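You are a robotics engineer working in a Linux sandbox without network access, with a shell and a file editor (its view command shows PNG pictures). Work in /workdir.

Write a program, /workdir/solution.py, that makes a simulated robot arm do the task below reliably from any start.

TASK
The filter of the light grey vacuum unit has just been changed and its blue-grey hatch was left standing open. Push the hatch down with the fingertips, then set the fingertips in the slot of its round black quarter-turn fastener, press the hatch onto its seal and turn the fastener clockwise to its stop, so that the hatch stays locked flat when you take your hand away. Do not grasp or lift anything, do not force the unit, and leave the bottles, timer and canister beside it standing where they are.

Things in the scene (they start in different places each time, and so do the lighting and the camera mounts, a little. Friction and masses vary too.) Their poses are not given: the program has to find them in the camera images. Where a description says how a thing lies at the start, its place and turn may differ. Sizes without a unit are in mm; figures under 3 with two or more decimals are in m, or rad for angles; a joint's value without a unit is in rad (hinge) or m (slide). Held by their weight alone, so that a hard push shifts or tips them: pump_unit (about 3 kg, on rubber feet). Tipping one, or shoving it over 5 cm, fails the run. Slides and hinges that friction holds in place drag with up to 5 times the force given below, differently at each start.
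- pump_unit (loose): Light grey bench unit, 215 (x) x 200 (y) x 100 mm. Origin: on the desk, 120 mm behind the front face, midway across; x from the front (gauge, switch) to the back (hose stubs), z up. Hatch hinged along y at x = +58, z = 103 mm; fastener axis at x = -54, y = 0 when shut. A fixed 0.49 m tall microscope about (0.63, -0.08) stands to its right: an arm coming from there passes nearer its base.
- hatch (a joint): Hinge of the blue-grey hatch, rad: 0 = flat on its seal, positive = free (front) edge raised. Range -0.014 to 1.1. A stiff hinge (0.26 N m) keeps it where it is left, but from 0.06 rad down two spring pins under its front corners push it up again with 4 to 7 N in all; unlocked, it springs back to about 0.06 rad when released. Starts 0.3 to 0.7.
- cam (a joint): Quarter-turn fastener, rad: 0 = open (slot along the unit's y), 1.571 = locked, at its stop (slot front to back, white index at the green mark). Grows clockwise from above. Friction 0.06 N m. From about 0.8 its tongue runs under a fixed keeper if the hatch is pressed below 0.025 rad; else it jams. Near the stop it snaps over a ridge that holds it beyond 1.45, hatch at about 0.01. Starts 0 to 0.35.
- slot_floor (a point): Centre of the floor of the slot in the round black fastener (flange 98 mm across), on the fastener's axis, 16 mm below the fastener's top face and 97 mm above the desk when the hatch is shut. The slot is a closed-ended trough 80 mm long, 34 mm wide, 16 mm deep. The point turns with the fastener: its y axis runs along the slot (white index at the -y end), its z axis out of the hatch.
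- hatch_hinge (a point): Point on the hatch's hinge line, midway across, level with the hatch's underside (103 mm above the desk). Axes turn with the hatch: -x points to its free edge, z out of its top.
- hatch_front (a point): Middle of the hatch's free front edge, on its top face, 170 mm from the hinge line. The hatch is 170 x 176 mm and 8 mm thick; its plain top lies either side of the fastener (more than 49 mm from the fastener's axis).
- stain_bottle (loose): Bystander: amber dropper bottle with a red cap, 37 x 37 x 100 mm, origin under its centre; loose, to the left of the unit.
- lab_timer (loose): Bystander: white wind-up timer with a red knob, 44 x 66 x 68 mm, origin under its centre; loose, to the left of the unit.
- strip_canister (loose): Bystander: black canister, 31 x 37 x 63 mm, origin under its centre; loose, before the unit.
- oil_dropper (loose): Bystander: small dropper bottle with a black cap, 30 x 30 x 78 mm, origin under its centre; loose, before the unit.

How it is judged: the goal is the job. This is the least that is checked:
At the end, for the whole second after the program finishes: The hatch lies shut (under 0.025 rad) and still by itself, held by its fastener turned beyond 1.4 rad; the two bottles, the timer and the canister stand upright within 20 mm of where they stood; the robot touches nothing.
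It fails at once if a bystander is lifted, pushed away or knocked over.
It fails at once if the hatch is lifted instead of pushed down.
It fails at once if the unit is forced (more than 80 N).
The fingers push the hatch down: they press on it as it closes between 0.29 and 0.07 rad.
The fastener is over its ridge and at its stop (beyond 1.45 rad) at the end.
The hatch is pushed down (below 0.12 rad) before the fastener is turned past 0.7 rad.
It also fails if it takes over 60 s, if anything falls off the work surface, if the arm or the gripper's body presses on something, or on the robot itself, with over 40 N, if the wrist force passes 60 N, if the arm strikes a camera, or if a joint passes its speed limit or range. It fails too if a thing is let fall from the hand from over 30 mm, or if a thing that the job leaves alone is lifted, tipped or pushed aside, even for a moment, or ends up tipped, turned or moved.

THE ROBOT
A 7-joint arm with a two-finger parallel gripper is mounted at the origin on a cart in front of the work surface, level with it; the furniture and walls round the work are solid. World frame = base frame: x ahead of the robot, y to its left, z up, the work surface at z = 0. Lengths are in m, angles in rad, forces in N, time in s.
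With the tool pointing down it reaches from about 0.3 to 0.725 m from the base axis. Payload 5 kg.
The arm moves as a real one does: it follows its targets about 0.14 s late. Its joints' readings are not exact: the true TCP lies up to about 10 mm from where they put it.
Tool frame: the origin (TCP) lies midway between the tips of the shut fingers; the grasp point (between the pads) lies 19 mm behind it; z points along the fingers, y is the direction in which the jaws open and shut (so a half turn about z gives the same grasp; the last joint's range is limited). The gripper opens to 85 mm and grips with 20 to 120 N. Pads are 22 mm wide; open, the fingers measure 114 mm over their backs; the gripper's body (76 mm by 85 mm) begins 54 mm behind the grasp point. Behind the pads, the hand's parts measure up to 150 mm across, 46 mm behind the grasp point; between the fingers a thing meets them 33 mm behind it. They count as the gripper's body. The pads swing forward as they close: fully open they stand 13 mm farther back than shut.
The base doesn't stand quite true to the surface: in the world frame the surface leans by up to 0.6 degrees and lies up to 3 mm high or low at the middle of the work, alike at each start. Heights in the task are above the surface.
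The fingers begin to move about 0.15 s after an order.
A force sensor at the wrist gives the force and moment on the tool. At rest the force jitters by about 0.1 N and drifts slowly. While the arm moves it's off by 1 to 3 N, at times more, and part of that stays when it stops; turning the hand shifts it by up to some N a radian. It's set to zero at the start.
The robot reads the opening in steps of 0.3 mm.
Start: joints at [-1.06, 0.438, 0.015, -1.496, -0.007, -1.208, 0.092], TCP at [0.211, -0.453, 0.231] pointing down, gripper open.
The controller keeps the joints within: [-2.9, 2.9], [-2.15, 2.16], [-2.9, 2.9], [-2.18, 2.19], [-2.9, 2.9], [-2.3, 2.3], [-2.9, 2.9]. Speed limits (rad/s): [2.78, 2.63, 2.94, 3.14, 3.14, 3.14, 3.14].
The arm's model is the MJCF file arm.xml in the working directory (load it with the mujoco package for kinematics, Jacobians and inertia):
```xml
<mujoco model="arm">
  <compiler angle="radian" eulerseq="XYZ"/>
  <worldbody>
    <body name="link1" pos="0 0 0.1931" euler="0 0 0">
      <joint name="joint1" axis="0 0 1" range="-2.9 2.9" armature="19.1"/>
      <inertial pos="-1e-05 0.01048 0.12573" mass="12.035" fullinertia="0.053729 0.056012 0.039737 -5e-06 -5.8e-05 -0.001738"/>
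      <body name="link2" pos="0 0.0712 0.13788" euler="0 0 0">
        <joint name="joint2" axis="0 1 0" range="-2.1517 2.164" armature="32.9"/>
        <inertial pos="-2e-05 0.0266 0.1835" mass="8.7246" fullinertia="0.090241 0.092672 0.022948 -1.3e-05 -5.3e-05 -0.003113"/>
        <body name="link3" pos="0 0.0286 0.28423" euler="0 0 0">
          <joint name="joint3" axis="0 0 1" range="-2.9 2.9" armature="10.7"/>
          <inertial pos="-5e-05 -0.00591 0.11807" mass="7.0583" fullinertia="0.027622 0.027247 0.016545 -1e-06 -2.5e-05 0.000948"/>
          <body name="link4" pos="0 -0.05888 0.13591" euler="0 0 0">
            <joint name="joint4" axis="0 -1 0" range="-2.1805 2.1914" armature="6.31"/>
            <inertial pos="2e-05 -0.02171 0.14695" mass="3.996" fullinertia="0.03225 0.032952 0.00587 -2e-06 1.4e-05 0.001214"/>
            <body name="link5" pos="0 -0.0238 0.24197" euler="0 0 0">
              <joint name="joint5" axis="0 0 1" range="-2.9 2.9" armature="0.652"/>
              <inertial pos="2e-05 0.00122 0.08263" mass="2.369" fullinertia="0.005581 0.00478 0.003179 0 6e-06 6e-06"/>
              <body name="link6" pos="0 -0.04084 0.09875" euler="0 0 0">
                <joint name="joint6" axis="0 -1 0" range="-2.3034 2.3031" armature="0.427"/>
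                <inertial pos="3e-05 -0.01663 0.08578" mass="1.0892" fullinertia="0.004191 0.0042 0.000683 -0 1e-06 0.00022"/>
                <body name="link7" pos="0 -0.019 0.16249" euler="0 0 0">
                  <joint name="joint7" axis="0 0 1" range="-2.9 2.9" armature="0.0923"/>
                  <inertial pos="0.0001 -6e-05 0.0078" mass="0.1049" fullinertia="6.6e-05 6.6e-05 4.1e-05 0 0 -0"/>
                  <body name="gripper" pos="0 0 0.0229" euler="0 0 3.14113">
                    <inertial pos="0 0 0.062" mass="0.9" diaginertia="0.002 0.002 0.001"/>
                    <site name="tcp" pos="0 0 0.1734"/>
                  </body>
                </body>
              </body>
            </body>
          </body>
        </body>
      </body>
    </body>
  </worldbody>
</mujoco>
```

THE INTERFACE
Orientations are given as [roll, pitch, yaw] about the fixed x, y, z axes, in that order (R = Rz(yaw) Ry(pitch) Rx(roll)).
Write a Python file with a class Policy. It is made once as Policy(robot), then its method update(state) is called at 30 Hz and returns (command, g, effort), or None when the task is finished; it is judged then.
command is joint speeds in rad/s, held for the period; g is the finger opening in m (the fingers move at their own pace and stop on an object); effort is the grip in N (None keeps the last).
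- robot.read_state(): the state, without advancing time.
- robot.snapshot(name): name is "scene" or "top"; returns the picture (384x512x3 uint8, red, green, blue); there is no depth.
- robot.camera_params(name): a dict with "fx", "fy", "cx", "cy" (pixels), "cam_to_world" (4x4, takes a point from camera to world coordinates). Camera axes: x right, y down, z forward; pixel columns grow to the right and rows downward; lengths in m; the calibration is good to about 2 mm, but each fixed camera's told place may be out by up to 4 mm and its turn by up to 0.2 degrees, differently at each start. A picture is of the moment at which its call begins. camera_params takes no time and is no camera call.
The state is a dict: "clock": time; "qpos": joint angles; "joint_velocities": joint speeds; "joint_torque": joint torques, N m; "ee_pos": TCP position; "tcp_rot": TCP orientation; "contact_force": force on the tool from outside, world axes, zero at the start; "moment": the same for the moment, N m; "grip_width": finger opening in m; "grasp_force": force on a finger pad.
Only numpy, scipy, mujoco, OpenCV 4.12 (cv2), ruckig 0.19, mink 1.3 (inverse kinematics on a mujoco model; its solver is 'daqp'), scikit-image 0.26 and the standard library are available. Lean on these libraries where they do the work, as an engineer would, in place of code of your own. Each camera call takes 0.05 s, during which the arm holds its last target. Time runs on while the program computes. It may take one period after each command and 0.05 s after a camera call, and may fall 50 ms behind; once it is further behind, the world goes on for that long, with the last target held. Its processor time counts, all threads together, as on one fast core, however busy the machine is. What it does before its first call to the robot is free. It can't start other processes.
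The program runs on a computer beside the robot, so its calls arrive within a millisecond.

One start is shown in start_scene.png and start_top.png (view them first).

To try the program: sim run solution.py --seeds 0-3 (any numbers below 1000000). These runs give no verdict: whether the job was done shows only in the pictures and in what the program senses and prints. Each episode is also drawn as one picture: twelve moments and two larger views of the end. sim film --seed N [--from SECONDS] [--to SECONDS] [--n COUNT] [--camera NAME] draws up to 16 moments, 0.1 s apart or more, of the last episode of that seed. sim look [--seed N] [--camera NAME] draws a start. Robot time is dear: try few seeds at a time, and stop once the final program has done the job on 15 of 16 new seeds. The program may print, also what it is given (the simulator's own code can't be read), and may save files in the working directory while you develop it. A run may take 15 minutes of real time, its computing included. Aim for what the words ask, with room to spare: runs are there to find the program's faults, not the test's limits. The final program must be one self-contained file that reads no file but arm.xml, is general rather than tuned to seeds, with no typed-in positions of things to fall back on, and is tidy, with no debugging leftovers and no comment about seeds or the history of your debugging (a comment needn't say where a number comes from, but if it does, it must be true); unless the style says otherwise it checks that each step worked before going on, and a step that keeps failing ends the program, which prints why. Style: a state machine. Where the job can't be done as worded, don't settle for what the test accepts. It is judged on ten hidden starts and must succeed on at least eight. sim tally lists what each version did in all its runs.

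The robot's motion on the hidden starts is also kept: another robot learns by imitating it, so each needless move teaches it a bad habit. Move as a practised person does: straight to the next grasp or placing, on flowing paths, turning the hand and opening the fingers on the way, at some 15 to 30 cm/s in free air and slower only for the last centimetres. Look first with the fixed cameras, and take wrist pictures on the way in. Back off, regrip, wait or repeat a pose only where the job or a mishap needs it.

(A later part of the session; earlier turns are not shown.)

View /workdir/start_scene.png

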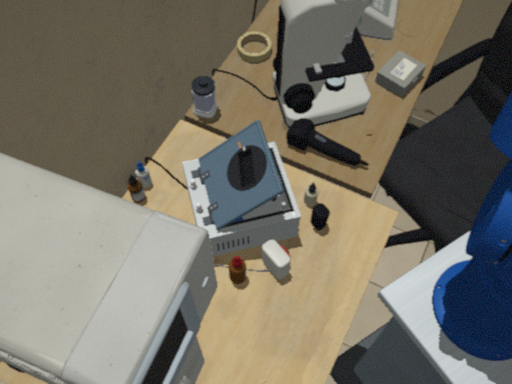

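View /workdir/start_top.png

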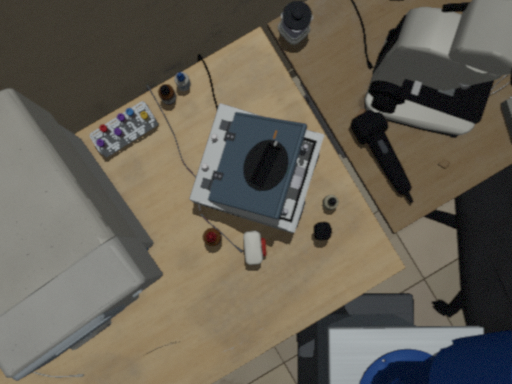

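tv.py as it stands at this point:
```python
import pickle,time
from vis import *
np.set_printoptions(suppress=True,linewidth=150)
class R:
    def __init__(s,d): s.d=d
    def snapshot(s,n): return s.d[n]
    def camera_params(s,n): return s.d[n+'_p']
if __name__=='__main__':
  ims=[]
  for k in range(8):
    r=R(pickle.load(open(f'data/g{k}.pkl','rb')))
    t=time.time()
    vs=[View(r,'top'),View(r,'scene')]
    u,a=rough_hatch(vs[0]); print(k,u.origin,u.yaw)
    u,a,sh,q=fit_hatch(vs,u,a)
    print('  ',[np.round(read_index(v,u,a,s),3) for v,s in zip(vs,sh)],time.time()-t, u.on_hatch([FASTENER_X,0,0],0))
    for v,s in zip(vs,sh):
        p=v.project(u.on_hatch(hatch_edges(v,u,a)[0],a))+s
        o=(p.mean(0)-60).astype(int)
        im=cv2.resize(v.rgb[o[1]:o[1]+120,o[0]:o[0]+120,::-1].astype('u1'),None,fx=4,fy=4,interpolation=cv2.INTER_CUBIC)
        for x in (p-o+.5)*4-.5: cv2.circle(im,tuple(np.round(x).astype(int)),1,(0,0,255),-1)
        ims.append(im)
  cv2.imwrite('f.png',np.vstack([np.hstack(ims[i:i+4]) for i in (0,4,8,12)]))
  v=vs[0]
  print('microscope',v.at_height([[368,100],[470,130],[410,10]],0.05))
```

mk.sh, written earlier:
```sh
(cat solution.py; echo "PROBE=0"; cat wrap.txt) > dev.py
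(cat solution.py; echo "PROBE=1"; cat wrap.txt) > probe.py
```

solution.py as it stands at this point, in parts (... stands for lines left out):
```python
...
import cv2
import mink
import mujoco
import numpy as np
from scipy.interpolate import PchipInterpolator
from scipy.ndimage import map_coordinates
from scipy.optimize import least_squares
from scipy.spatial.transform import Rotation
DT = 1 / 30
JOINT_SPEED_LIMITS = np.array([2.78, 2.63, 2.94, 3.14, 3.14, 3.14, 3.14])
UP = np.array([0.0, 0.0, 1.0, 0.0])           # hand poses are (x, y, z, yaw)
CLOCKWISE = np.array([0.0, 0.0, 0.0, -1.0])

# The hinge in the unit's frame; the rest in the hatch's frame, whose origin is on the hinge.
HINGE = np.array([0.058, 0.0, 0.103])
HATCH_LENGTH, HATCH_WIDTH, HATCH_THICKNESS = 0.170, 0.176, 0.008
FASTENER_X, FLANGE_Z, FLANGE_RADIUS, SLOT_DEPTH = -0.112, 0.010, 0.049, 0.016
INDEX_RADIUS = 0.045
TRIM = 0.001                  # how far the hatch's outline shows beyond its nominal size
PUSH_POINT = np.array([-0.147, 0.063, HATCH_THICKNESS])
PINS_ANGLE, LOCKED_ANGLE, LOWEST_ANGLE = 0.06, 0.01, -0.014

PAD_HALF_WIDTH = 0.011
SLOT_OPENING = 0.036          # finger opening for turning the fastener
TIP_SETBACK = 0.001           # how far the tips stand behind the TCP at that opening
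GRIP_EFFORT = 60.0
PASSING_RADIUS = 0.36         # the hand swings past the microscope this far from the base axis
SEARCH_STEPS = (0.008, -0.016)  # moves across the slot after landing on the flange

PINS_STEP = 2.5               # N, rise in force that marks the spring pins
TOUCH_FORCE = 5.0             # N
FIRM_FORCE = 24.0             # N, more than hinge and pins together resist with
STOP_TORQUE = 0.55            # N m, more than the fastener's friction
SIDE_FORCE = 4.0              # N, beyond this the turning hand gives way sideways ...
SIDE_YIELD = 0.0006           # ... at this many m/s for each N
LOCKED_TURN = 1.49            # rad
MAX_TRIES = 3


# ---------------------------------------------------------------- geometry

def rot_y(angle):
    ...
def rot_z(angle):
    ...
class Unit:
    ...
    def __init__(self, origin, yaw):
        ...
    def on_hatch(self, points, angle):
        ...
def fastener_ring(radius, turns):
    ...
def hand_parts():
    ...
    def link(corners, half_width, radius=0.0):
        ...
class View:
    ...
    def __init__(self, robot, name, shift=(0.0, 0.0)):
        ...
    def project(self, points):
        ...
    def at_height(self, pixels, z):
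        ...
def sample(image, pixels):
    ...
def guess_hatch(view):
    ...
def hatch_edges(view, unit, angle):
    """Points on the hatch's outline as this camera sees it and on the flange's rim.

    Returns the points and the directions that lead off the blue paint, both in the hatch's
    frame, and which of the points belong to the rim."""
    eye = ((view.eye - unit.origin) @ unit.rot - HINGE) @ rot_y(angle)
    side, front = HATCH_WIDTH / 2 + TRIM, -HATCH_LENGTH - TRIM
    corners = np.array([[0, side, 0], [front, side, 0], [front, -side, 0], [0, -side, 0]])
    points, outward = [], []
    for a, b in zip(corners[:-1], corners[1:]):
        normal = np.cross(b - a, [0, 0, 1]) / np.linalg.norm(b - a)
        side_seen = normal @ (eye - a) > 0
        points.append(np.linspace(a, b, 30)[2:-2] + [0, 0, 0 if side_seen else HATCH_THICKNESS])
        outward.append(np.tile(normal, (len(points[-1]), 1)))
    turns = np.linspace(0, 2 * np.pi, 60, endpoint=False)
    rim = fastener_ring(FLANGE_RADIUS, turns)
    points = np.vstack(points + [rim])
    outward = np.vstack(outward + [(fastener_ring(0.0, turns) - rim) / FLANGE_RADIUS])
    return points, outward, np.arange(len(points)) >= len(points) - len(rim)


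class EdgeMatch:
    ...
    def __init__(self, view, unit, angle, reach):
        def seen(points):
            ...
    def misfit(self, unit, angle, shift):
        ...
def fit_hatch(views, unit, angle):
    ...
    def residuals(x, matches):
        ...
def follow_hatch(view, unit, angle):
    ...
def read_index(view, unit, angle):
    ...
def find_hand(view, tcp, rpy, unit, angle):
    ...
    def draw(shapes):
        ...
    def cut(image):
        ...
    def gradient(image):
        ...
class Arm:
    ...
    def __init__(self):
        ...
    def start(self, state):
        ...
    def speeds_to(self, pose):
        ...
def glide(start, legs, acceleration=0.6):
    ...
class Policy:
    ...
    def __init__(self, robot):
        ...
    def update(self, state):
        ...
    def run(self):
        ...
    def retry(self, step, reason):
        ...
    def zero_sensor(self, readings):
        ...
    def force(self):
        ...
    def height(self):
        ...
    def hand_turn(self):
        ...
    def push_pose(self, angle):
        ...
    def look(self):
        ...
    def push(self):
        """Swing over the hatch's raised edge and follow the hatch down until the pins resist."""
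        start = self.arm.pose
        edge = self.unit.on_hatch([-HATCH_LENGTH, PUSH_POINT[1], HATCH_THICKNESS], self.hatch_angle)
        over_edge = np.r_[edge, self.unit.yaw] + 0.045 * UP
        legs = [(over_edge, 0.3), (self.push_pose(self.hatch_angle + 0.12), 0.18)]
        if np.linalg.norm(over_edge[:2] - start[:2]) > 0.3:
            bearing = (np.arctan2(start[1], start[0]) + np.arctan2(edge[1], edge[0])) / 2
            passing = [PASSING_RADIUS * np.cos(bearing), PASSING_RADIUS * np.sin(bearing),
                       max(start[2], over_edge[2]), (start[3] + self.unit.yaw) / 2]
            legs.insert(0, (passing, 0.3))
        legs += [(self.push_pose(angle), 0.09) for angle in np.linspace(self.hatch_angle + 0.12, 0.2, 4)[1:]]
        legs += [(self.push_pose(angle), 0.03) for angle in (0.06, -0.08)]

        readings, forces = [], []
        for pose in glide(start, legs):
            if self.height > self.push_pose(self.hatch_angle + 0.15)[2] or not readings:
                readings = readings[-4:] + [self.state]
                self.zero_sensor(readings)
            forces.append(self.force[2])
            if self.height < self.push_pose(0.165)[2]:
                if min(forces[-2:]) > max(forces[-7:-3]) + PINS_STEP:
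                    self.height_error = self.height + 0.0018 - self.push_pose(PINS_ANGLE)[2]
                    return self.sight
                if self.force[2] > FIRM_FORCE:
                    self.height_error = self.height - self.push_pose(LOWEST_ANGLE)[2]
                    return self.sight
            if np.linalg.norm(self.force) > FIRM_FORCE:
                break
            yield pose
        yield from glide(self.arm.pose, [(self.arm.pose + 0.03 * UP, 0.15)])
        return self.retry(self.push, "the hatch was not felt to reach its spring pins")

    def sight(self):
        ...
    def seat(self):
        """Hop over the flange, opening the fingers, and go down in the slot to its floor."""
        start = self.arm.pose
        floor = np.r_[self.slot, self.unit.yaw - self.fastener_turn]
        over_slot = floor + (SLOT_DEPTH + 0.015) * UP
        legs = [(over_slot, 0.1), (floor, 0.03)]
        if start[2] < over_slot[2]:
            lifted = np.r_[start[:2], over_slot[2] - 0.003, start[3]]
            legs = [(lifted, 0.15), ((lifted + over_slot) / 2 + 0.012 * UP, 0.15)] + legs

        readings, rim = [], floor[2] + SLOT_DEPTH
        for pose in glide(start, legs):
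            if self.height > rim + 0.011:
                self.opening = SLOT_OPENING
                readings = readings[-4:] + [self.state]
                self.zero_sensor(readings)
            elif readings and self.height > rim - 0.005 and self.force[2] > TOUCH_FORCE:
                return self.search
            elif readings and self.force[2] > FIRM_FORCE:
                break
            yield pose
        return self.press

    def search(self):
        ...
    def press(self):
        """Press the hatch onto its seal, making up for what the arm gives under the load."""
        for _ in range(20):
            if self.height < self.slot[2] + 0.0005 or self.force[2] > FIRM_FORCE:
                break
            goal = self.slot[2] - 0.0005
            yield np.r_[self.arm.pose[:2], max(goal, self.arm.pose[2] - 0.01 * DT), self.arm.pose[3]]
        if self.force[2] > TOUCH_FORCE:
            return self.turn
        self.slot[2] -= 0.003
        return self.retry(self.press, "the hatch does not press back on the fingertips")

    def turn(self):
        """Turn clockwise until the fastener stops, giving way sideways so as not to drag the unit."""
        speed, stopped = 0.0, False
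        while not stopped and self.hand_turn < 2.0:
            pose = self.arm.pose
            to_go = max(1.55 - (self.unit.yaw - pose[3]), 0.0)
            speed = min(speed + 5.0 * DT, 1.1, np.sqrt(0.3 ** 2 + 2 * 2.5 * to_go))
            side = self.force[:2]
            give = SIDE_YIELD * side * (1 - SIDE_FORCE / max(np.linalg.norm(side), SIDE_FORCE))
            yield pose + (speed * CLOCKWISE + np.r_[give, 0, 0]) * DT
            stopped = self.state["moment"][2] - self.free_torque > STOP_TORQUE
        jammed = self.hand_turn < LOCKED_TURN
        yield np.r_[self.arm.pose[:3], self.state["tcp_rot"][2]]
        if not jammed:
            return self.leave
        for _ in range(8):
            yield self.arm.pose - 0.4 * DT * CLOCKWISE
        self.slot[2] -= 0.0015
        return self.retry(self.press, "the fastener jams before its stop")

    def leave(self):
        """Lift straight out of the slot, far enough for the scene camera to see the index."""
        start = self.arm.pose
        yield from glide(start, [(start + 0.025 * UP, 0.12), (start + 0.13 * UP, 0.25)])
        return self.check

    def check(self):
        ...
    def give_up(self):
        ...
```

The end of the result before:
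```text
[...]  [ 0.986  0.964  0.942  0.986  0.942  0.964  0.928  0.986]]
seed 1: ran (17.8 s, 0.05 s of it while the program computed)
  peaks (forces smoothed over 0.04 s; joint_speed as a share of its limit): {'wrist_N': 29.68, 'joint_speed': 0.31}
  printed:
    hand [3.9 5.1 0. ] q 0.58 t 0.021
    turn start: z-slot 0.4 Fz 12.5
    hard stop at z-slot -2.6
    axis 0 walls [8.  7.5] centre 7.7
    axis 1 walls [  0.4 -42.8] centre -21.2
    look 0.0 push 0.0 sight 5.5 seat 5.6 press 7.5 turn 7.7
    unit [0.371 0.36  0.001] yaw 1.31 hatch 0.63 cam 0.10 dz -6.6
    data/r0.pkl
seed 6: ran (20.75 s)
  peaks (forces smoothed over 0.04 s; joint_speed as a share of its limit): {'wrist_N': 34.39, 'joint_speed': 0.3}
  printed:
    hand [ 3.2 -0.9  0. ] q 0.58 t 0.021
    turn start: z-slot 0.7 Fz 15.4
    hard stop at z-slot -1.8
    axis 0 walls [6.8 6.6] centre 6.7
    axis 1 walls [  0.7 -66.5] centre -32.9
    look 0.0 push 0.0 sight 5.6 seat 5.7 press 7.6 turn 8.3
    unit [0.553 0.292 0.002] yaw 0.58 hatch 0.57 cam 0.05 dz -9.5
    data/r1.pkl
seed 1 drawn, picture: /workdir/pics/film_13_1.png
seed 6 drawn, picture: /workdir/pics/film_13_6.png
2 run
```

```bash
cd /workdir; python - <<'E'
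s=open('solution.py').read()
s=s.replace("HATCH_WIDTH / 2 + TRIM, -HATCH_LENGTH - TRIM","HATCH_WIDTH / 2 + SIDE_TRIM, -HATCH_LENGTH").replace("TRIM = 0.001                  # how far the hatch's outline shows beyond its nominal size","SIDE_TRIM = 0.0015            # how far the hatch's sides show beyond its nominal width")
open('solution.py','w').write(s)
E
sh mk.sh; sim run dev.py --seeds 1,6,3
cat > pr.py <<'E'
import pickle,sys,numpy as np
np.set_printoptions(suppress=True,linewidth=200,precision=1)
log=pickle.load(open(sys.argv[1],'rb'))['log']
for i,(t,st,p,f) in enumerate(log):
    if st['clock']<float(sys.argv[2]) or i%2: continue
    print(t,'%.2f'%st['clock'],(p[:3]*1000).round(1),(st['ee_pos']-p[:3])*1000,'%.2f %.2f'%(p[3],st['tcp_rot'][2]),(st['contact_force']-(0 if f is None else f)).round(1),'%.2f'%st['moment'][2],'%.1f'%(st['grip_width']*1000))
E
python pr.py data/r2.pkl 3
```

```text
seed 1: ran (12.33 s)
  peaks (forces smoothed over 0.04 s; joint_speed as a share of its limit): {'wrist_N': 17.7, 'joint_speed': 0.35}
  printed:
    hand [4.1 4.4 0. ] q 0.57 t 0.020
    turn start: z-slot 0.4 Fz 12.4
    hand_turn 1.78 yielded [ 1.8 -2.7]
    Locked: the index stands at 1.56 rad.
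    look 0.0 push 0.0 sight 5.4 seat 5.5 press 7.4 turn 7.5 leave 10.0 check 11.0
    unit [ 0.373  0.36  -0.   ] yaw 1.31 hatch 0.62 cam 0.09 dz -5.3
    side max 15.8  Fz -1.2..13.7  Mz max 0.80
    data/r2.pkl
seed 6: ran (12.99 s, 0.06 s of it while the program computed)
  peaks (forces smoothed over 0.04 s; joint_speed as a share of its limit): {'wrist_N': 19.72, 'joint_speed': 0.35}
  printed:
    hand [ 4.3 -0.4  0. ] q 0.59 t 0.024
    turn start: z-slot 0.6 Fz 15.2
    hand_turn 1.73 yielded [ 1.4 -4.5]
    Locked: the index stands at 1.57 rad.
    look 0.0 push 0.0 sight 5.6 seat 5.7 press 7.6 turn 8.3 leave 10.6 check 11.6
    unit [0.554 0.292 0.002] yaw 0.58 hatch 0.56 cam 0.04 dz -8.9
    side max 14.9  Fz -3.5..15.6  Mz max 0.67
    data/r4.pkl
seed 3: ran (11.78 s, 0.08 s of it while the program computed)
  peaks (forces smoothed over 0.04 s; joint_speed as a share of its limit): {'wrist_N': 13.37, 'joint_speed': 0.35}
  printed:
    hand [ 4.6 -0.   0. ] q 0.50 t 0.020
    turn start: z-slot 0.4 Fz 10.1
    hand_turn 1.84 yielded [ 0.7 -1.9]
    Locked: the index stands at 1.58 rad.
    look 0.0 push 0.0 sight 4.9 seat 5.0 press 6.9 turn 7.0 leave 9.4 check 10.4
    unit [0.395 0.351 0.001] yaw 1.35 hatch 0.32 cam 0.33 dz -7.1
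    side max 11.0  Fz -7.2..10.6  Mz max 0.68
    data/r3.pkl
seed 1 drawn, picture: /workdir/pics/film_16_1.png
seed 3 drawn, picture: /workdir/pics/film_16_3.png
seed 6 drawn, picture: /workdir/pics/film_16_6.png
3 run
push 3.03 [292.8 308.2 251.9] [  1.9 -35.1   4.5] 1.31 1.29 [ 1.2 -0.2 -0.3] 0.04 0.0
push 3.10 [294.7 318.4 246. ] [ -1.8 -28.8  10.3] 1.31 1.31 [ 0.6  0.  -0. ] 0.03 0.0
push 3.17 [297.1 326.9 238. ] [ -4.5 -23.2  17.1] 1.31 1.32 [0.2 0.8 1. ] 0.03 0.0
push 3.23 [299.6 334.3 228.8] [ -7.  -20.3  22.6] 1.31 1.32 [ 0.7  0.3 -0.2] 0.04 0.0
push 3.30 [301.7 339.9 219.2] [ -8.2 -17.9  25.7] 1.31 1.32 [-0.2 -0.3  0.2] 0.04 0.0
push 3.37 [302.8 342.6 210.9] [ -7.  -12.8  25.4] 1.31 1.32 [-0.3 -0.3 -0. ] 0.03 0.0
push 3.43 [302.7 342.2 204.7] [-5.  -6.5 22.1] 1.31 1.32 [0.8 0.  0.6] 0.03 0.0
push 3.50 [301.8 338.6 200. ] [-1.9  1.6 18.1] 1.31 1.32 [-0.5  0.2 -0.9] 0.03 0.0
push 3.57 [300.7 334.4 195.9] [ 1.4  9.1 15.4] 1.31 1.32 [ 0.   0.5 -0.7] 0.03 0.0
push 3.63 [299.6 330.1 191.9] [ 2.  12.7 13.1] 1.31 1.32 [ 0.8  0.4 -0.7] 0.03 0.0
push 3.70 [298.6 326.3 187.3] [ 0.7 12.2 11.6] 1.31 1.32 [-0.2 -0.5 -0.7] 0.04 0.0
push 3.77 [297.7 323.1 182.3] [-0.2 10.1 10.5] 1.31 1.32 [ 0.2  0.1 -0.1] 0.03 0.0
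push 3.83 [296.9 320.  177.2] [-0.1  8.4 10.1] 1.31 1.32 [-0.  -0.3 -0.2] 0.04 0.0
push 3.90 [296.2 317.2 172. ] [ 0.6  7.7 10.8] 1.31 1.32 [-4.4  1.7  3.8] 0.00 -0.0
push 3.97 [295.5 314.6 166.6] [ 1.2  7.3 12. ] 1.31 1.31 [-4.   1.9  3.2] 0.01 -0.0
push 4.03 [294.9 312.2 161.1] [ 1.4  6.8 13. ] 1.31 1.31 [-3.7  1.7  4.3] 0.02 -0.0
push 4.10 [294.3 310.  155.6] [ 1.5  6.4 14.2] 1.31 1.31 [-3.8  0.6  4.6] 0.01 -0.0
push 4.17 [293.8 308.  150. ] [ 1.6  6.2 15.8] 1.31 1.31 [-3.5 -0.1  5.1] 0.02 -0.0
push 4.23 [293.3 306.3 144.3] [ 1.8  6.1 17.1] 1.31 1.31 [-2.5 -1.9  5.6] 0.03 0.0
push 4.30 [293.1 305.2 140.3] [ 1.7  5.2 15.9] 1.31 1.31 [-1.1 -2.5  5.9] 0.03 -0.0
push 4.37 [292.9 304.7 138.2] [ 1.4  3.5 12.3] 1.31 1.31 [-1.6 -3.   6.8] 0.02 -0.0
push 4.43 [292.8 304.3 136.3] [0.8 2.  9.3] 1.31 1.31 [-0.9 -3.5  5.5] 0.03 -0.0
push 4.50 [292.7 303.9 134.3] [0.7 1.5 7.6] 1.31 1.31 [-1.1 -3.2  5.6] 0.03 -0.0
push 4.57 [292.6 303.4 132.4] [0.9 1.6 6.9] 1.31 1.31 [-1.  -3.3  5.3] 0.04 -0.0
push 4.63 [292.5 303.  130.4] [1.  1.8 6.5] 1.31 1.31 [-0.5 -3.3  5.2] 0.03 -0.0
push 4.70 [292.4 302.7 128.4] [0.9 1.8 6.1] 1.31 1.31 [-0.5 -4.   4.7] 0.03 -0.0
push 4.77 [292.3 302.3 126.5] [0.8 1.5 5.8] 1.31 1.31 [-0.2 -4.2  5.2] 0.03 -0.0
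push 4.83 [292.2 302.  124.5] [0.7 1.3 5.6] 1.31 1.31 [-0.2 -4.1  5.3] 0.03 -0.0
push 4.90 [292.2 301.8 122.5] [0.7 1.2 5.4] 1.31 1.31 [-0.2 -3.9  5. ] 0.04 -0.0
push 4.97 [292.1 301.6 120.5] [0.6 1.  5.4] 1.31 1.31 [-0.4 -4.9  5.1] 0.03 -0.0
push 5.03 [292.1 301.4 118.5] [0.5 0.8 5.3] 1.31 1.31 [-0.4 -4.4  5.1] 0.04 -0.0
push 5.10 [292.  301.3 116.5] [0.5 0.7 5.2] 1.31 1.31 [-0.3 -4.   4.7] 0.02 -0.0
push 5.17 [292.  301.2 114.5] [0.4 0.7 5.2] 1.31 1.31 [-0.4 -4.3  4.9] 0.03 -0.0
push 5.23 [292.  301.1 112.5] [0.4 0.6 5.2] 1.31 1.31 [-0.2 -3.5  4.5] 0.03 -0.0
push 5.30 [291.9 301.  110.5] [0.4 0.6 5.1] 1.31 1.31 [-0.7 -4.7  4.9] 0.04 -0.0
push 5.37 [291.9 300.9 108.5] [0.3 0.6 5.1] 1.31 1.31 [-1.1 -5.2  8.1] 0.04 -0.0
seat 5.48 [291.9 300.9 108.9] [0.2 0.2 1.5] 1.31 1.31 [-1.1 -5.5 10.3] 0.03 -0.0
seat 5.55 [291.9 300.9 111.5] [ 0.2 -0.  -2.3] 1.31 1.31 [-0.2 -5.1 10.6] 0.04 -0.0
seat 5.62 [291.9 300.9 116.9] [ 0.1 -0.  -7.9] 1.31 1.31 [-0.3 -4.5 10.1] 0.03 -0.0
seat 5.68 [295.2 301.  123.7] [ -3.2  -0.2 -14.7] 1.31 1.31 [-0.3 -4.5 10. ] 0.04 -0.0
seat 5.75 [304.  301.4 128.2] [-12.8  -1.9 -18.3] 1.30 1.31 [ 0.3  1.1 -0.8] 0.03 -0.0
seat 5.82 [313.6 301.8 131. ] [-21.9  -4.3 -16.7] 1.28 1.31 [-1.9 -1.  -1.1] 0.03 0.0
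seat 5.88 [322.2 302.2 132.2] [-23.1  -2.4 -10.6] 1.27 1.30 [0.2 0.2 0.2] 0.05 0.0
seat 5.95 [328.9 302.5 131.8] [-18.9   0.6  -3.4] 1.26 1.29 [0.2 0.3 0.4] 0.04 0.0
seat 6.02 [335.5 302.8 130.8] [-15.    2.    2.6] 1.25 1.28 [1.2 0.4 0.8] 0.03 1.5
seat 6.08 [342.  303.1 129.2] [-13.6   1.5   5.6] 1.24 1.27 [0.8 0.  0.3] 0.04 11.0
seat 6.15 [348.3 303.4 127.1] [-13.6   0.4   6.4] 1.23 1.26 [ 0.   0.  -0.6] 0.04 20.7
seat 6.22 [353.4 303.6 124.2] [-12.9  -0.2   6.7] 1.23 1.25 [-0.5  0.5  0.6] 0.04 30.8
seat 6.28 [354.8 303.7 121.3] [-8.5 -0.2  6.6] 1.22 1.24 [ 0.3 -0.3 -0.6] 0.04 36.0
seat 6.35 [354.8 303.7 119.3] [-3.5 -0.1  5.5] 1.22 1.23 [ 0.1 -0.1 -0.4] 0.03 36.0
seat 6.42 [354.8 303.7 117.3] [-1.6 -1.2  4.3] 1.22 1.22 [0.4 0.3 0.7] 0.03 36.0
seat 6.48 [354.8 303.7 115.3] [-1.9 -2.3  3.9] 1.22 1.22 [-0.6 -0.9 -0.2] 0.03 36.0
seat 6.55 [354.8 303.7 113.3] [-0.6 -1.   4.9] 1.22 1.22 [0.  1.  0.3] 0.05 36.0
seat 6.62 [354.8 303.7 111.3] [0.9 0.6 6.3] 1.22 1.22 [ 0.1  0.7 -0.1] 0.04 36.0
seat 6.68 [354.8 303.7 109.3] [2.1 1.8 7.3] 1.22 1.22 [-0.1  0.2  0.3] 0.04 36.0
seat 6.75 [354.8 303.7 107.3] [2.  1.8 7.3] 1.22 1.22 [0.5 0.6 0.5] 0.03 36.0
seat 6.82 [354.8 303.7 105.3] [1.3 1.1 6.6] 1.22 1.22 [ 0.2  0.6 -0.7] 0.04 36.0
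seat 6.88 [354.8 303.7 103.3] [0.8 0.6 5.9] 1.22 1.22 [ 0.4  0.5 -0.1] 0.02 36.0
seat 6.95 [354.8 303.7 101.3] [0.5 0.4 5.5] 1.22 1.22 [-0.4  0.7  0.3] 0.03 36.0
seat 7.02 [354.8 303.7  99.3] [0.5 0.4 5.3] 1.22 1.22 [0.3 0.4 0.2] 0.05 36.0
seat 7.08 [354.8 303.7  97.3] [0.5 0.4 5.3] 1.22 1.22 [0.  0.5 0.5] 0.04 36.0
seat 7.15 [354.8 303.7  95.3] [0.7 0.2 5.3] 1.22 1.22 [0.  1.  0.4] 0.03 36.0
seat 7.22 [354.8 303.7  93.3] [0.7 0.2 5.3] 1.22 1.22 [ 0.2  0.7 -0.1] 0.04 36.0
seat 7.28 [354.8 303.7  91.5] [0.6 0.2 5.1] 1.22 1.22 [ 0.3 -0.2 -0. ] 0.04 36.0
seat 7.35 [354.8 303.7  90.7] [0.6 0.2 3.9] 1.22 1.22 [-0.4  0.2  0.4] 0.04 36.0
press 7.42 [354.8 303.7  90.2] [0.5 0.1 2.6] 1.22 1.22 [-0.3  0.1 12.2] 0.03 36.0
press 7.48 [354.8 303.7  90.2] [0.5 0.2 1.5] 1.22 1.22 [-0.9 -0.5 12.2] 0.04 36.0
turn 7.55 [354.8 303.7  90.2] [0.5 0.2 0.9] 1.22 1.22 [-1.3 -0.9 12.4] 0.04 36.0
turn 7.62 [354.8 303.7  90.2] [0.5 0.2 0.7] 1.19 1.22 [-1.4 -0.8 12.4] 0.04 36.0
turn 7.68 [354.8 303.7  90.2] [0.6 0.1 0.7] 1.14 1.22 [-2.8 -1.4 12.8] 0.20 36.0
turn 7.75 [354.8 303.7  90.2] [0.6 0.  0.6] 1.07 1.19 [-2.9 -1.  13.3] 0.21 36.0
turn 7.82 [354.8 303.7  90.2] [ 0.6 -0.   0.6] 1.00 1.15 [-3.7 -0.7 13.7] 0.21 36.0
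turn 7.88 [354.8 303.7  90.2] [ 0.6 -0.   0.6] 0.92 1.09 [-3.5 -1.6 12.2] 0.21 36.0
turn 7.95 [354.8 303.7  90.2] [ 0.6 -0.   0.6] 0.85 1.02 [-3.4 -2.7 13. ] 0.22 36.0
turn 8.02 [354.8 303.7  90.2] [0.6 0.  0.6] 0.78 0.95 [-1.7 -0.3 12.1] 0.21 36.0
turn 8.08 [354.8 303.7  90.2] [0.7 0.1 0.7] 0.70 0.88 [ 0.7  0.7 10.8] 0.22 36.0
turn 8.15 [354.8 303.7  90.2] [1.2 0.5 0.7] 0.63 0.81 [ 4.1 -0.4 10. ] 0.20 36.0
turn 8.22 [354.8 303.7  90.2] [1.5 0.7 0.7] 0.56 0.74 [5.7 3.6 7.3] 0.19 36.0
turn 8.28 [355.  303.8  90.2] [1.7 0.8 0.7] 0.48 0.66 [7.1 3.2 8.5] 0.21 36.0
turn 8.35 [355.1 303.8  90.2] [1.7 0.7 0.7] 0.41 0.59 [7.9 1.3 8.8] 0.20 36.0
turn 8.42 [355.3 303.8  90.2] [1.5 0.6 0.8] 0.34 0.52 [ 9.1 -0.6 10.6] 0.20 36.0
turn 8.48 [355.5 303.7  90.2] [1.4 0.6 0.8] 0.26 0.44 [ 9.4 -1.5  9.8] 0.21 36.0
turn 8.55 [355.7 303.7  90.2] [1.2 0.6 0.8] 0.19 0.37 [ 8.9 -3.5 11.1] 0.19 36.0
turn 8.62 [355.9 303.6  90.2] [1.  0.7 0.8] 0.12 0.30 [ 8.9 -5.6 10.2] 0.20 36.0
turn 8.68 [356.1 303.3  90.2] [0.8 0.8 0.8] 0.04 0.23 [ 7.8 -8.5 10. ] 0.20 36.0
turn 8.75 [356.4 303.   90.2] [0.5 1.1 0.7] -0.03 0.15 [  7.7 -12.1  10.5] 0.19 36.0
turn 8.82 [356.5 302.6  90.2] [0.3 1.4 0.7] -0.10 0.08 [  6.2 -14.6  10.5] 0.19 36.0
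turn 8.88 [356.7 302.2  90.2] [0.  1.7 0.4] -0.15 0.01 [  5.6 -14.5  10.6] 0.19 36.0
turn 8.95 [356.8 301.8  90.2] [-0.2  2.   0.2] -0.20 -0.06 [  4.1 -13.4  10.6] 0.19 36.0
turn 9.02 [356.9 301.5  90.2] [-0.1  2.2  0.2] -0.23 -0.12 [ -0.  -12.1  10.5] 0.20 36.0
turn 9.08 [356.8 301.2  90.2] [0.1 2.2 0.2] -0.25 -0.16 [-4.3 -9.6 10.7] 0.21 36.0
turn 9.15 [356.7 301.   90.2] [0.2 2.2 0.1] -0.27 -0.20 [-5.5 -5.9 11.6] 0.22 36.0
turn 9.22 [356.7 301.   90.2] [ 0.1  2.  -0. ] -0.29 -0.23 [-2.5 -2.  11.9] 0.21 36.0
turn 9.28 [356.7 301.   90.2] [ 0.1  1.9 -0. ] -0.31 -0.25 [-2.4 -2.  11.6] 0.20 36.0
turn 9.35 [356.7 301.   90.2] [ 0.   1.9 -0.1] -0.33 -0.27 [-2.5 -2.4 11.7] 0.20 36.0
turn 9.42 [356.7 301.   90.2] [ 0.   1.8 -0.1] -0.35 -0.29 [-2.3 -2.1 11.4] 0.20 36.0
turn 9.48 [356.7 301.   90.2] [-0.   1.8 -0.1] -0.37 -0.31 [-2.3 -2.5 11.5] 0.19 36.0
turn 9.55 [356.7 301.   90.2] [-0.1  1.8 -0.1] -0.39 -0.33 [-2.2 -2.6 11.9] 0.20 36.0
turn 9.62 [356.6 301.   90.2] [-0.1  1.7 -0.1] -0.41 -0.35 [-2.8 -3.2 12. ] 0.21 36.0
turn 9.68 [356.6 301.   90.2] [-0.1  1.7 -0.2] -0.43 -0.37 [-2.4 -3.8 11.8] 0.21 36.0
turn 9.75 [356.6 301.   90.2] [-0.1  1.7 -0.2] -0.45 -0.39 [-2.8 -3.8 12.2] 0.21 36.0
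turn 9.82 [356.6 301.   90.2] [-0.1  1.7 -0.2] -0.47 -0.41 [-2.5 -4.1 12.3] 0.20 36.0
turn 9.88 [356.6 300.9  90.2] [-0.1  1.7 -0.2] -0.49 -0.43 [-2.5 -3.4 11.9] 0.39 36.0
turn 9.95 [356.6 300.9  90.2] [-0.2  1.8 -0.2] -0.45 -0.45 [-5.1  0.  11.6] 0.64 36.0
leave 10.02 [356.6 300.9  91.5] [-0.2  1.8 -1.6] -0.45 -0.47 [-7.7  3.2 11.4] 0.80 36.0
leave 10.08 [356.6 300.9  95.5] [-0.2  1.8 -5.6] -0.45 -0.46 [-7.5  2.7 11.8] 0.52 36.0
leave 10.15 [356.6 300.9 102.2] [ -0.2   1.8 -12.2] -0.45 -0.45 [-8.   2.6 12. ] 0.37 36.0
leave 10.22 [356.6 300.9 110.2] [ -0.7   1.3 -19.9] -0.45 -0.45 [0.3 5.6 0.8] 0.20 36.0
leave 10.28 [356.6 300.9 118.4] [ -3.6  -1.9 -25.6] -0.45 -0.45 [ 2.  -2.7 -0.6] 0.02 36.0
leave 10.35 [356.6 300.9 128.7] [ -4.1  -3.  -28.9] -0.45 -0.45 [ 1.5 -2.1 -0.5] 0.02 36.0
leave 10.42 [356.6 300.9 141.7] [ -2.1  -1.8 -31.5] -0.45 -0.45 [ 1.2 -1.4 -0.5] 0.03 36.0
leave 10.48 [356.6 300.9 157.4] [ -0.7  -1.  -35.6] -0.45 -0.45 [ 2.8 -1.8 -0.1] 0.02 36.0
leave 10.55 [356.6 300.9 173.8] [ -0.5  -1.2 -39.7] -0.45 -0.45 [ 1.4 -2.5 -1.1] 0.02 36.0
leave 10.62 [356.6 300.9 188.2] [ -0.5  -1.5 -40. ] -0.45 -0.45 [ 2.4 -1.7 -1.2] 0.01 36.0
leave 10.68 [356.6 300.9 199.9] [  0.1  -1.2 -36.1] -0.45 -0.45 [ 0.8 -2.6  0.5] 0.02 36.0
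leave 10.75 [356.6 300.9 209. ] [  1.   -0.6 -29.7] -0.45 -0.45 [ 1.4 -0.8 -0.4] 0.02 36.0
leave 10.82 [356.6 300.9 215.3] [  1.6   0.  -22.6] -0.45 -0.45 [ 0.3 -0.3  0.6] 0.01 36.0
leave 10.88 [356.6 300.9 218.5] [  1.7   0.4 -15.1] -0.45 -0.45 [ 0.9 -1.5  0.4] 0.03 36.0
leave 10.95 [356.6 300.9 220.2] [ 1.7  0.4 -9.2] -0.45 -0.45 [ 2.  -0.7  1.6] 0.01 36.0
```

```bash
cd /workdir; python - <<'E'
s=open('solution.py').read()
def rep(a,b):
    global s
    assert s.count(a)==1,a
    s=s.replace(a,b)
rep("SIDE_FORCE = 4.0 ","SIDE_FORCE = 3.0 ");rep("SIDE_YIELD = 0.0006 ","SIDE_YIELD = 0.001  ")
rep("GRIP_EFFORT = 60.0\n","ARM_GIVE = 0.0012             # how far the arm stays above its target while it presses\nWIND_UP = 0.04                # rad, how far the hand twists under the stop's torque\nGRIP_EFFORT = 60.0\n")
rep("self.hatch_angle + 0.12, 0.2, 4)","self.hatch_angle + 0.12, 0.16, 4)")
rep("in (0.06, -0.08)","in (0.03, -0.12)")
rep("self.push_pose(0.165)","self.push_pose(0.135)")
rep("legs = [(over_slot, 0.1), (floor, 0.03)]","legs = [(over_slot, 0.1), (floor - ARM_GIVE * UP, 0.03)]")
rep('''        for _ in range(20):
            if self.height < self.slot[2] + 0.0005 or self.force[2] > FIRM_FORCE:
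                break
            goal = self.slot[2] - 0.0005
''','''        goal = self.slot[2] - ARM_GIVE
        for _ in range(15):
            if self.height < self.slot[2] + 0.001 or self.force[2] > FIRM_FORCE:
                break
''')
rep("0.3 ** 2 + 2 * 2.5","0.35 ** 2 + 2 * 2.5")
rep('''        yield np.r_[self.arm.pose[:3], self.state["tcp_rot"][2]]
        if not jammed:
            return self.leave
''','''        yield np.r_[self.arm.pose[:3], self.state["tcp_rot"][2]]
        if not jammed:
            return self.leave
''')
rep('''        """Lift straight out of the slot, far enough for the scene camera to see the index."""
        start = self.arm.pose
        yield from glide(start, [(start + 0.025 * UP, 0.12), (start + 0.13 * UP, 0.25)])
''','''        """Ease off and lift out of the slot, far enough for the scene camera to see the index."""
        start = self.arm.pose
        eased = start - WIND_UP * CLOCKWISE
        yield from glide(start, [(eased + 0.004 * UP, 0.12), (eased + 0.025 * UP, 0.12),
                                 (eased + 0.13 * UP, 0.25)])
''')
open('solution.py','w').write(s)
s=open('wrap.txt').read()
s=s.replace("REC={","""_fo=follow_hatch
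def follow_hatch(v,u,a):
    s0=v.shift.copy();_fo(v,u,a);print('follow px',(v.shift-s0).round(1))
REC={""",1)
open('wrap.txt','w').write(s)
E
sh mk.sh; sim run dev.py --seeds 10-15
cat > ov.py <<'E'
import pickle,sys,cv2,numpy as np
from solution import *
from tv import R
ims=[]
for k in sys.argv[1:]:
    D=pickle.load(open(f'data/r{k}.pkl','rb'));tcp,rpy,o,yaw,ang,sh,(p,q)=D['hand'];d=D['pics'][2]
    v=View(R(d),'scene',sh);K=6;H=36;o=(v.project(tcp)-[H,H+10]).astype(int)
    im=cv2.resize((255*(d['scene'][o[1]:o[1]+2*H,o[0]:o[0]+2*H,::-1]/255.)**.6).astype('u1'),None,fx=K,fy=K,interpolation=cv2.INTER_CUBIC)
    m=np.zeros(im.shape[:2],'u1');Rm=Rotation.from_euler('xyz',rpy).as_matrix()
    for x in hand_parts(): cv2.fillConvexPoly(m,cv2.convexHull(np.round((v.project(x@Rm.T+p)-o+.5)*K-.5).astype('i4')),1)
    cv2.drawContours(im,cv2.findContours(m,cv2.RETR_LIST,cv2.CHAIN_APPROX_NONE)[0],-1,(0,0,255),1);cv2.putText(im,k,(5,20),0,.7,(255,255,255));ims.append(im)
while len(ims)%4: ims.append(ims[0]*0)
cv2.imwrite('z.png',np.vstack([np.hstack(ims[i:i+4]) for i in range(0,len(ims),4)]))
E
python ov.py 2 3 4 5 6 7 8 9 10
```

View /workdir/z.png

```text
seed 10: ran (11.4 s)
  peaks (forces smoothed over 0.04 s; joint_speed as a share of its limit): {'wrist_N': 19.17, 'joint_speed': 0.35}
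  printed:
    follow px [-0.3 -0.5]
    hand [ 3.4  2.2 -0. ] q 0.55 t 0.023
    turn start: z-slot 0.7 Fz 13.0
    hand_turn 1.75 yielded [ 1.5 -4.7]
    follow px [-0. -0.]
    Locked: the index stands at 1.58 rad.
    look 0.0 push 0.0 sight 4.9 seat 5.0 press 7.0 turn 7.0 leave 9.1 check 10.1
    unit [0.51  0.303 0.001] yaw 0.76 hatch 0.40 cam 0.29 dz -7.6
    side max 15.2  Fz -1.9..14.6  Mz max 0.84
    data/r6.pkl
seed 11: ran (11.87 s, 0.05 s of it while the program computed)
  peaks (forces smoothed over 0.04 s; joint_speed as a share of its limit): {'wrist_N': 18.22, 'joint_speed': 0.31}
  printed:
    follow px [0. 0.]
    hand [-21.6  -6.6   0. ] q 0.56 t 0.016
    Trying again: the fingertips landed on the flange.
    Trying again: the fingertips landed on the flange.
    Giving up: the fingertips landed on the flange.
    look 0.0 push 0.0 sight 5.7 seat 5.7 search 7.4 seat 7.4 search 8.6 seat 8.6 search 9.8 give_up 9.8
    unit [0.413 0.327 0.001] yaw 0.63 hatch 0.71 cam 0.06 dz -7.1
    data/r7.pkl
seed 12: ran (12.02 s, 0.06 s of it while the program computed)
  peaks (forces smoothed over 0.04 s; joint_speed as a share of its limit): {'wrist_N': 17.79, 'joint_speed': 0.35}
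  printed:
    follow px [-0.9 -0.8]
    hand [ 2.1 -0.2 -0. ] q 0.50 t 0.015
    turn start: z-slot 0.8 Fz 14.5
    hand_turn 1.71 yielded [ 0.3 -3.2]
    follow px [-0.5 -0.3]
    Locked: the index stands at 1.56 rad.
    look 0.0 push 0.0 sight 5.6 seat 5.7 press 7.7 turn 7.8 leave 9.7 check 10.7
    unit [0.554 0.315 0.001] yaw 0.49 hatch 0.58 cam 0.32 dz -8.4
    side max 12.0  Fz -5.2..16.4  Mz max 0.62
    data/r5.pkl
seed 13: stopped at 10.67 s: the force at the wrist passed 60 N (10.67 s, 0.08 s of it while the program computed)
  peaks (forces smoothed over 0.04 s; joint_speed as a share of its limit): {'wrist_N': 60.61, 'joint_speed': 0.35}
  printed:
    follow px [-0.8 -0.5]
    hand [-10.9   0.3   0. ] q 0.51 t 0.020
    Trying again: the fingertips landed on the flange.
    Trying again: the fingertips landed on the flange.
    turn start: z-slot 2.2 Fz 24.2
seed 14: ran (11.6 s)
  peaks (forces smoothed over 0.04 s; joint_speed as a share of its limit): {'wrist_N': 21.55, 'joint_speed': 0.35}
  printed:
    follow px [-0.6 -0.4]
    hand [ 2.9  5.7 -0. ] q 0.51 t 0.020
    turn start: z-slot 0.7 Fz 13.4
    hand_turn 1.80 yielded [ 1.2 -1.8]
    follow px [-0.6  0.3]
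    Locked: the index stands at 1.58 rad.
    look 0.0 push 0.0 sight 5.0 seat 5.0 press 7.0 turn 7.1 leave 9.2 check 10.2
    unit [0.512 0.302 0.001] yaw 1.16 hatch 0.50 cam 0.31 dz -7.0
    side max 10.9  Fz -1.6..19.7  Mz max 0.82
    data/r8.pkl
seed 15: ran (11.31 s, 0.06 s of it while the program computed)
  peaks (forces smoothed over 0.04 s; joint_speed as a share of its limit): {'wrist_N': 22.07, 'joint_speed': 0.31}
  printed:
    follow px [0. 0.]
    hand [-23.3  -3.8   0. ] q 0.41 t 0.020
    Trying again: the fingertips landed on the flange.
    Trying again: the fingertips landed on the flange.
    Giving up: the fingertips landed on the flange.
    look 0.0 push 0.0 sight 5.1 seat 5.2 search 6.8 seat 6.9 search 8.0 seat 8.0 search 9.2 give_up 9.3
    unit [0.439 0.295 0.001] yaw 0.53 hatch 0.45 cam 0.32 dz -7.7
    data/r9.pkl
seed 10 drawn, picture: /workdir/pics/film_22_10.png
seed 11 drawn, picture: /workdir/pics/film_22_11.png
seed 12 drawn, picture: /workdir/pics/film_22_12.png
seed 13 drawn, picture: /workdir/pics/film_22_13.png
seed 14 drawn, picture: /workdir/pics/film_22_14.png
seed 15 drawn, picture: /workdir/pics/film_22_15.png
6 run
Traceback (most recent call last):
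  File "/workdir/ov.py", line 6, in <module>
    D=pickle.load(open(f'data/r{k}.pkl','rb'));tcp,rpy,o,yaw,ang,sh,(p,q)=D['hand'];d=D['pics'][2]
                  ~~~~^^^^^^^^^^^^^^^^^^^^^^^
FileNotFoundError: [Errno 2] No such file or directory: 'data/r10.pkl'
```

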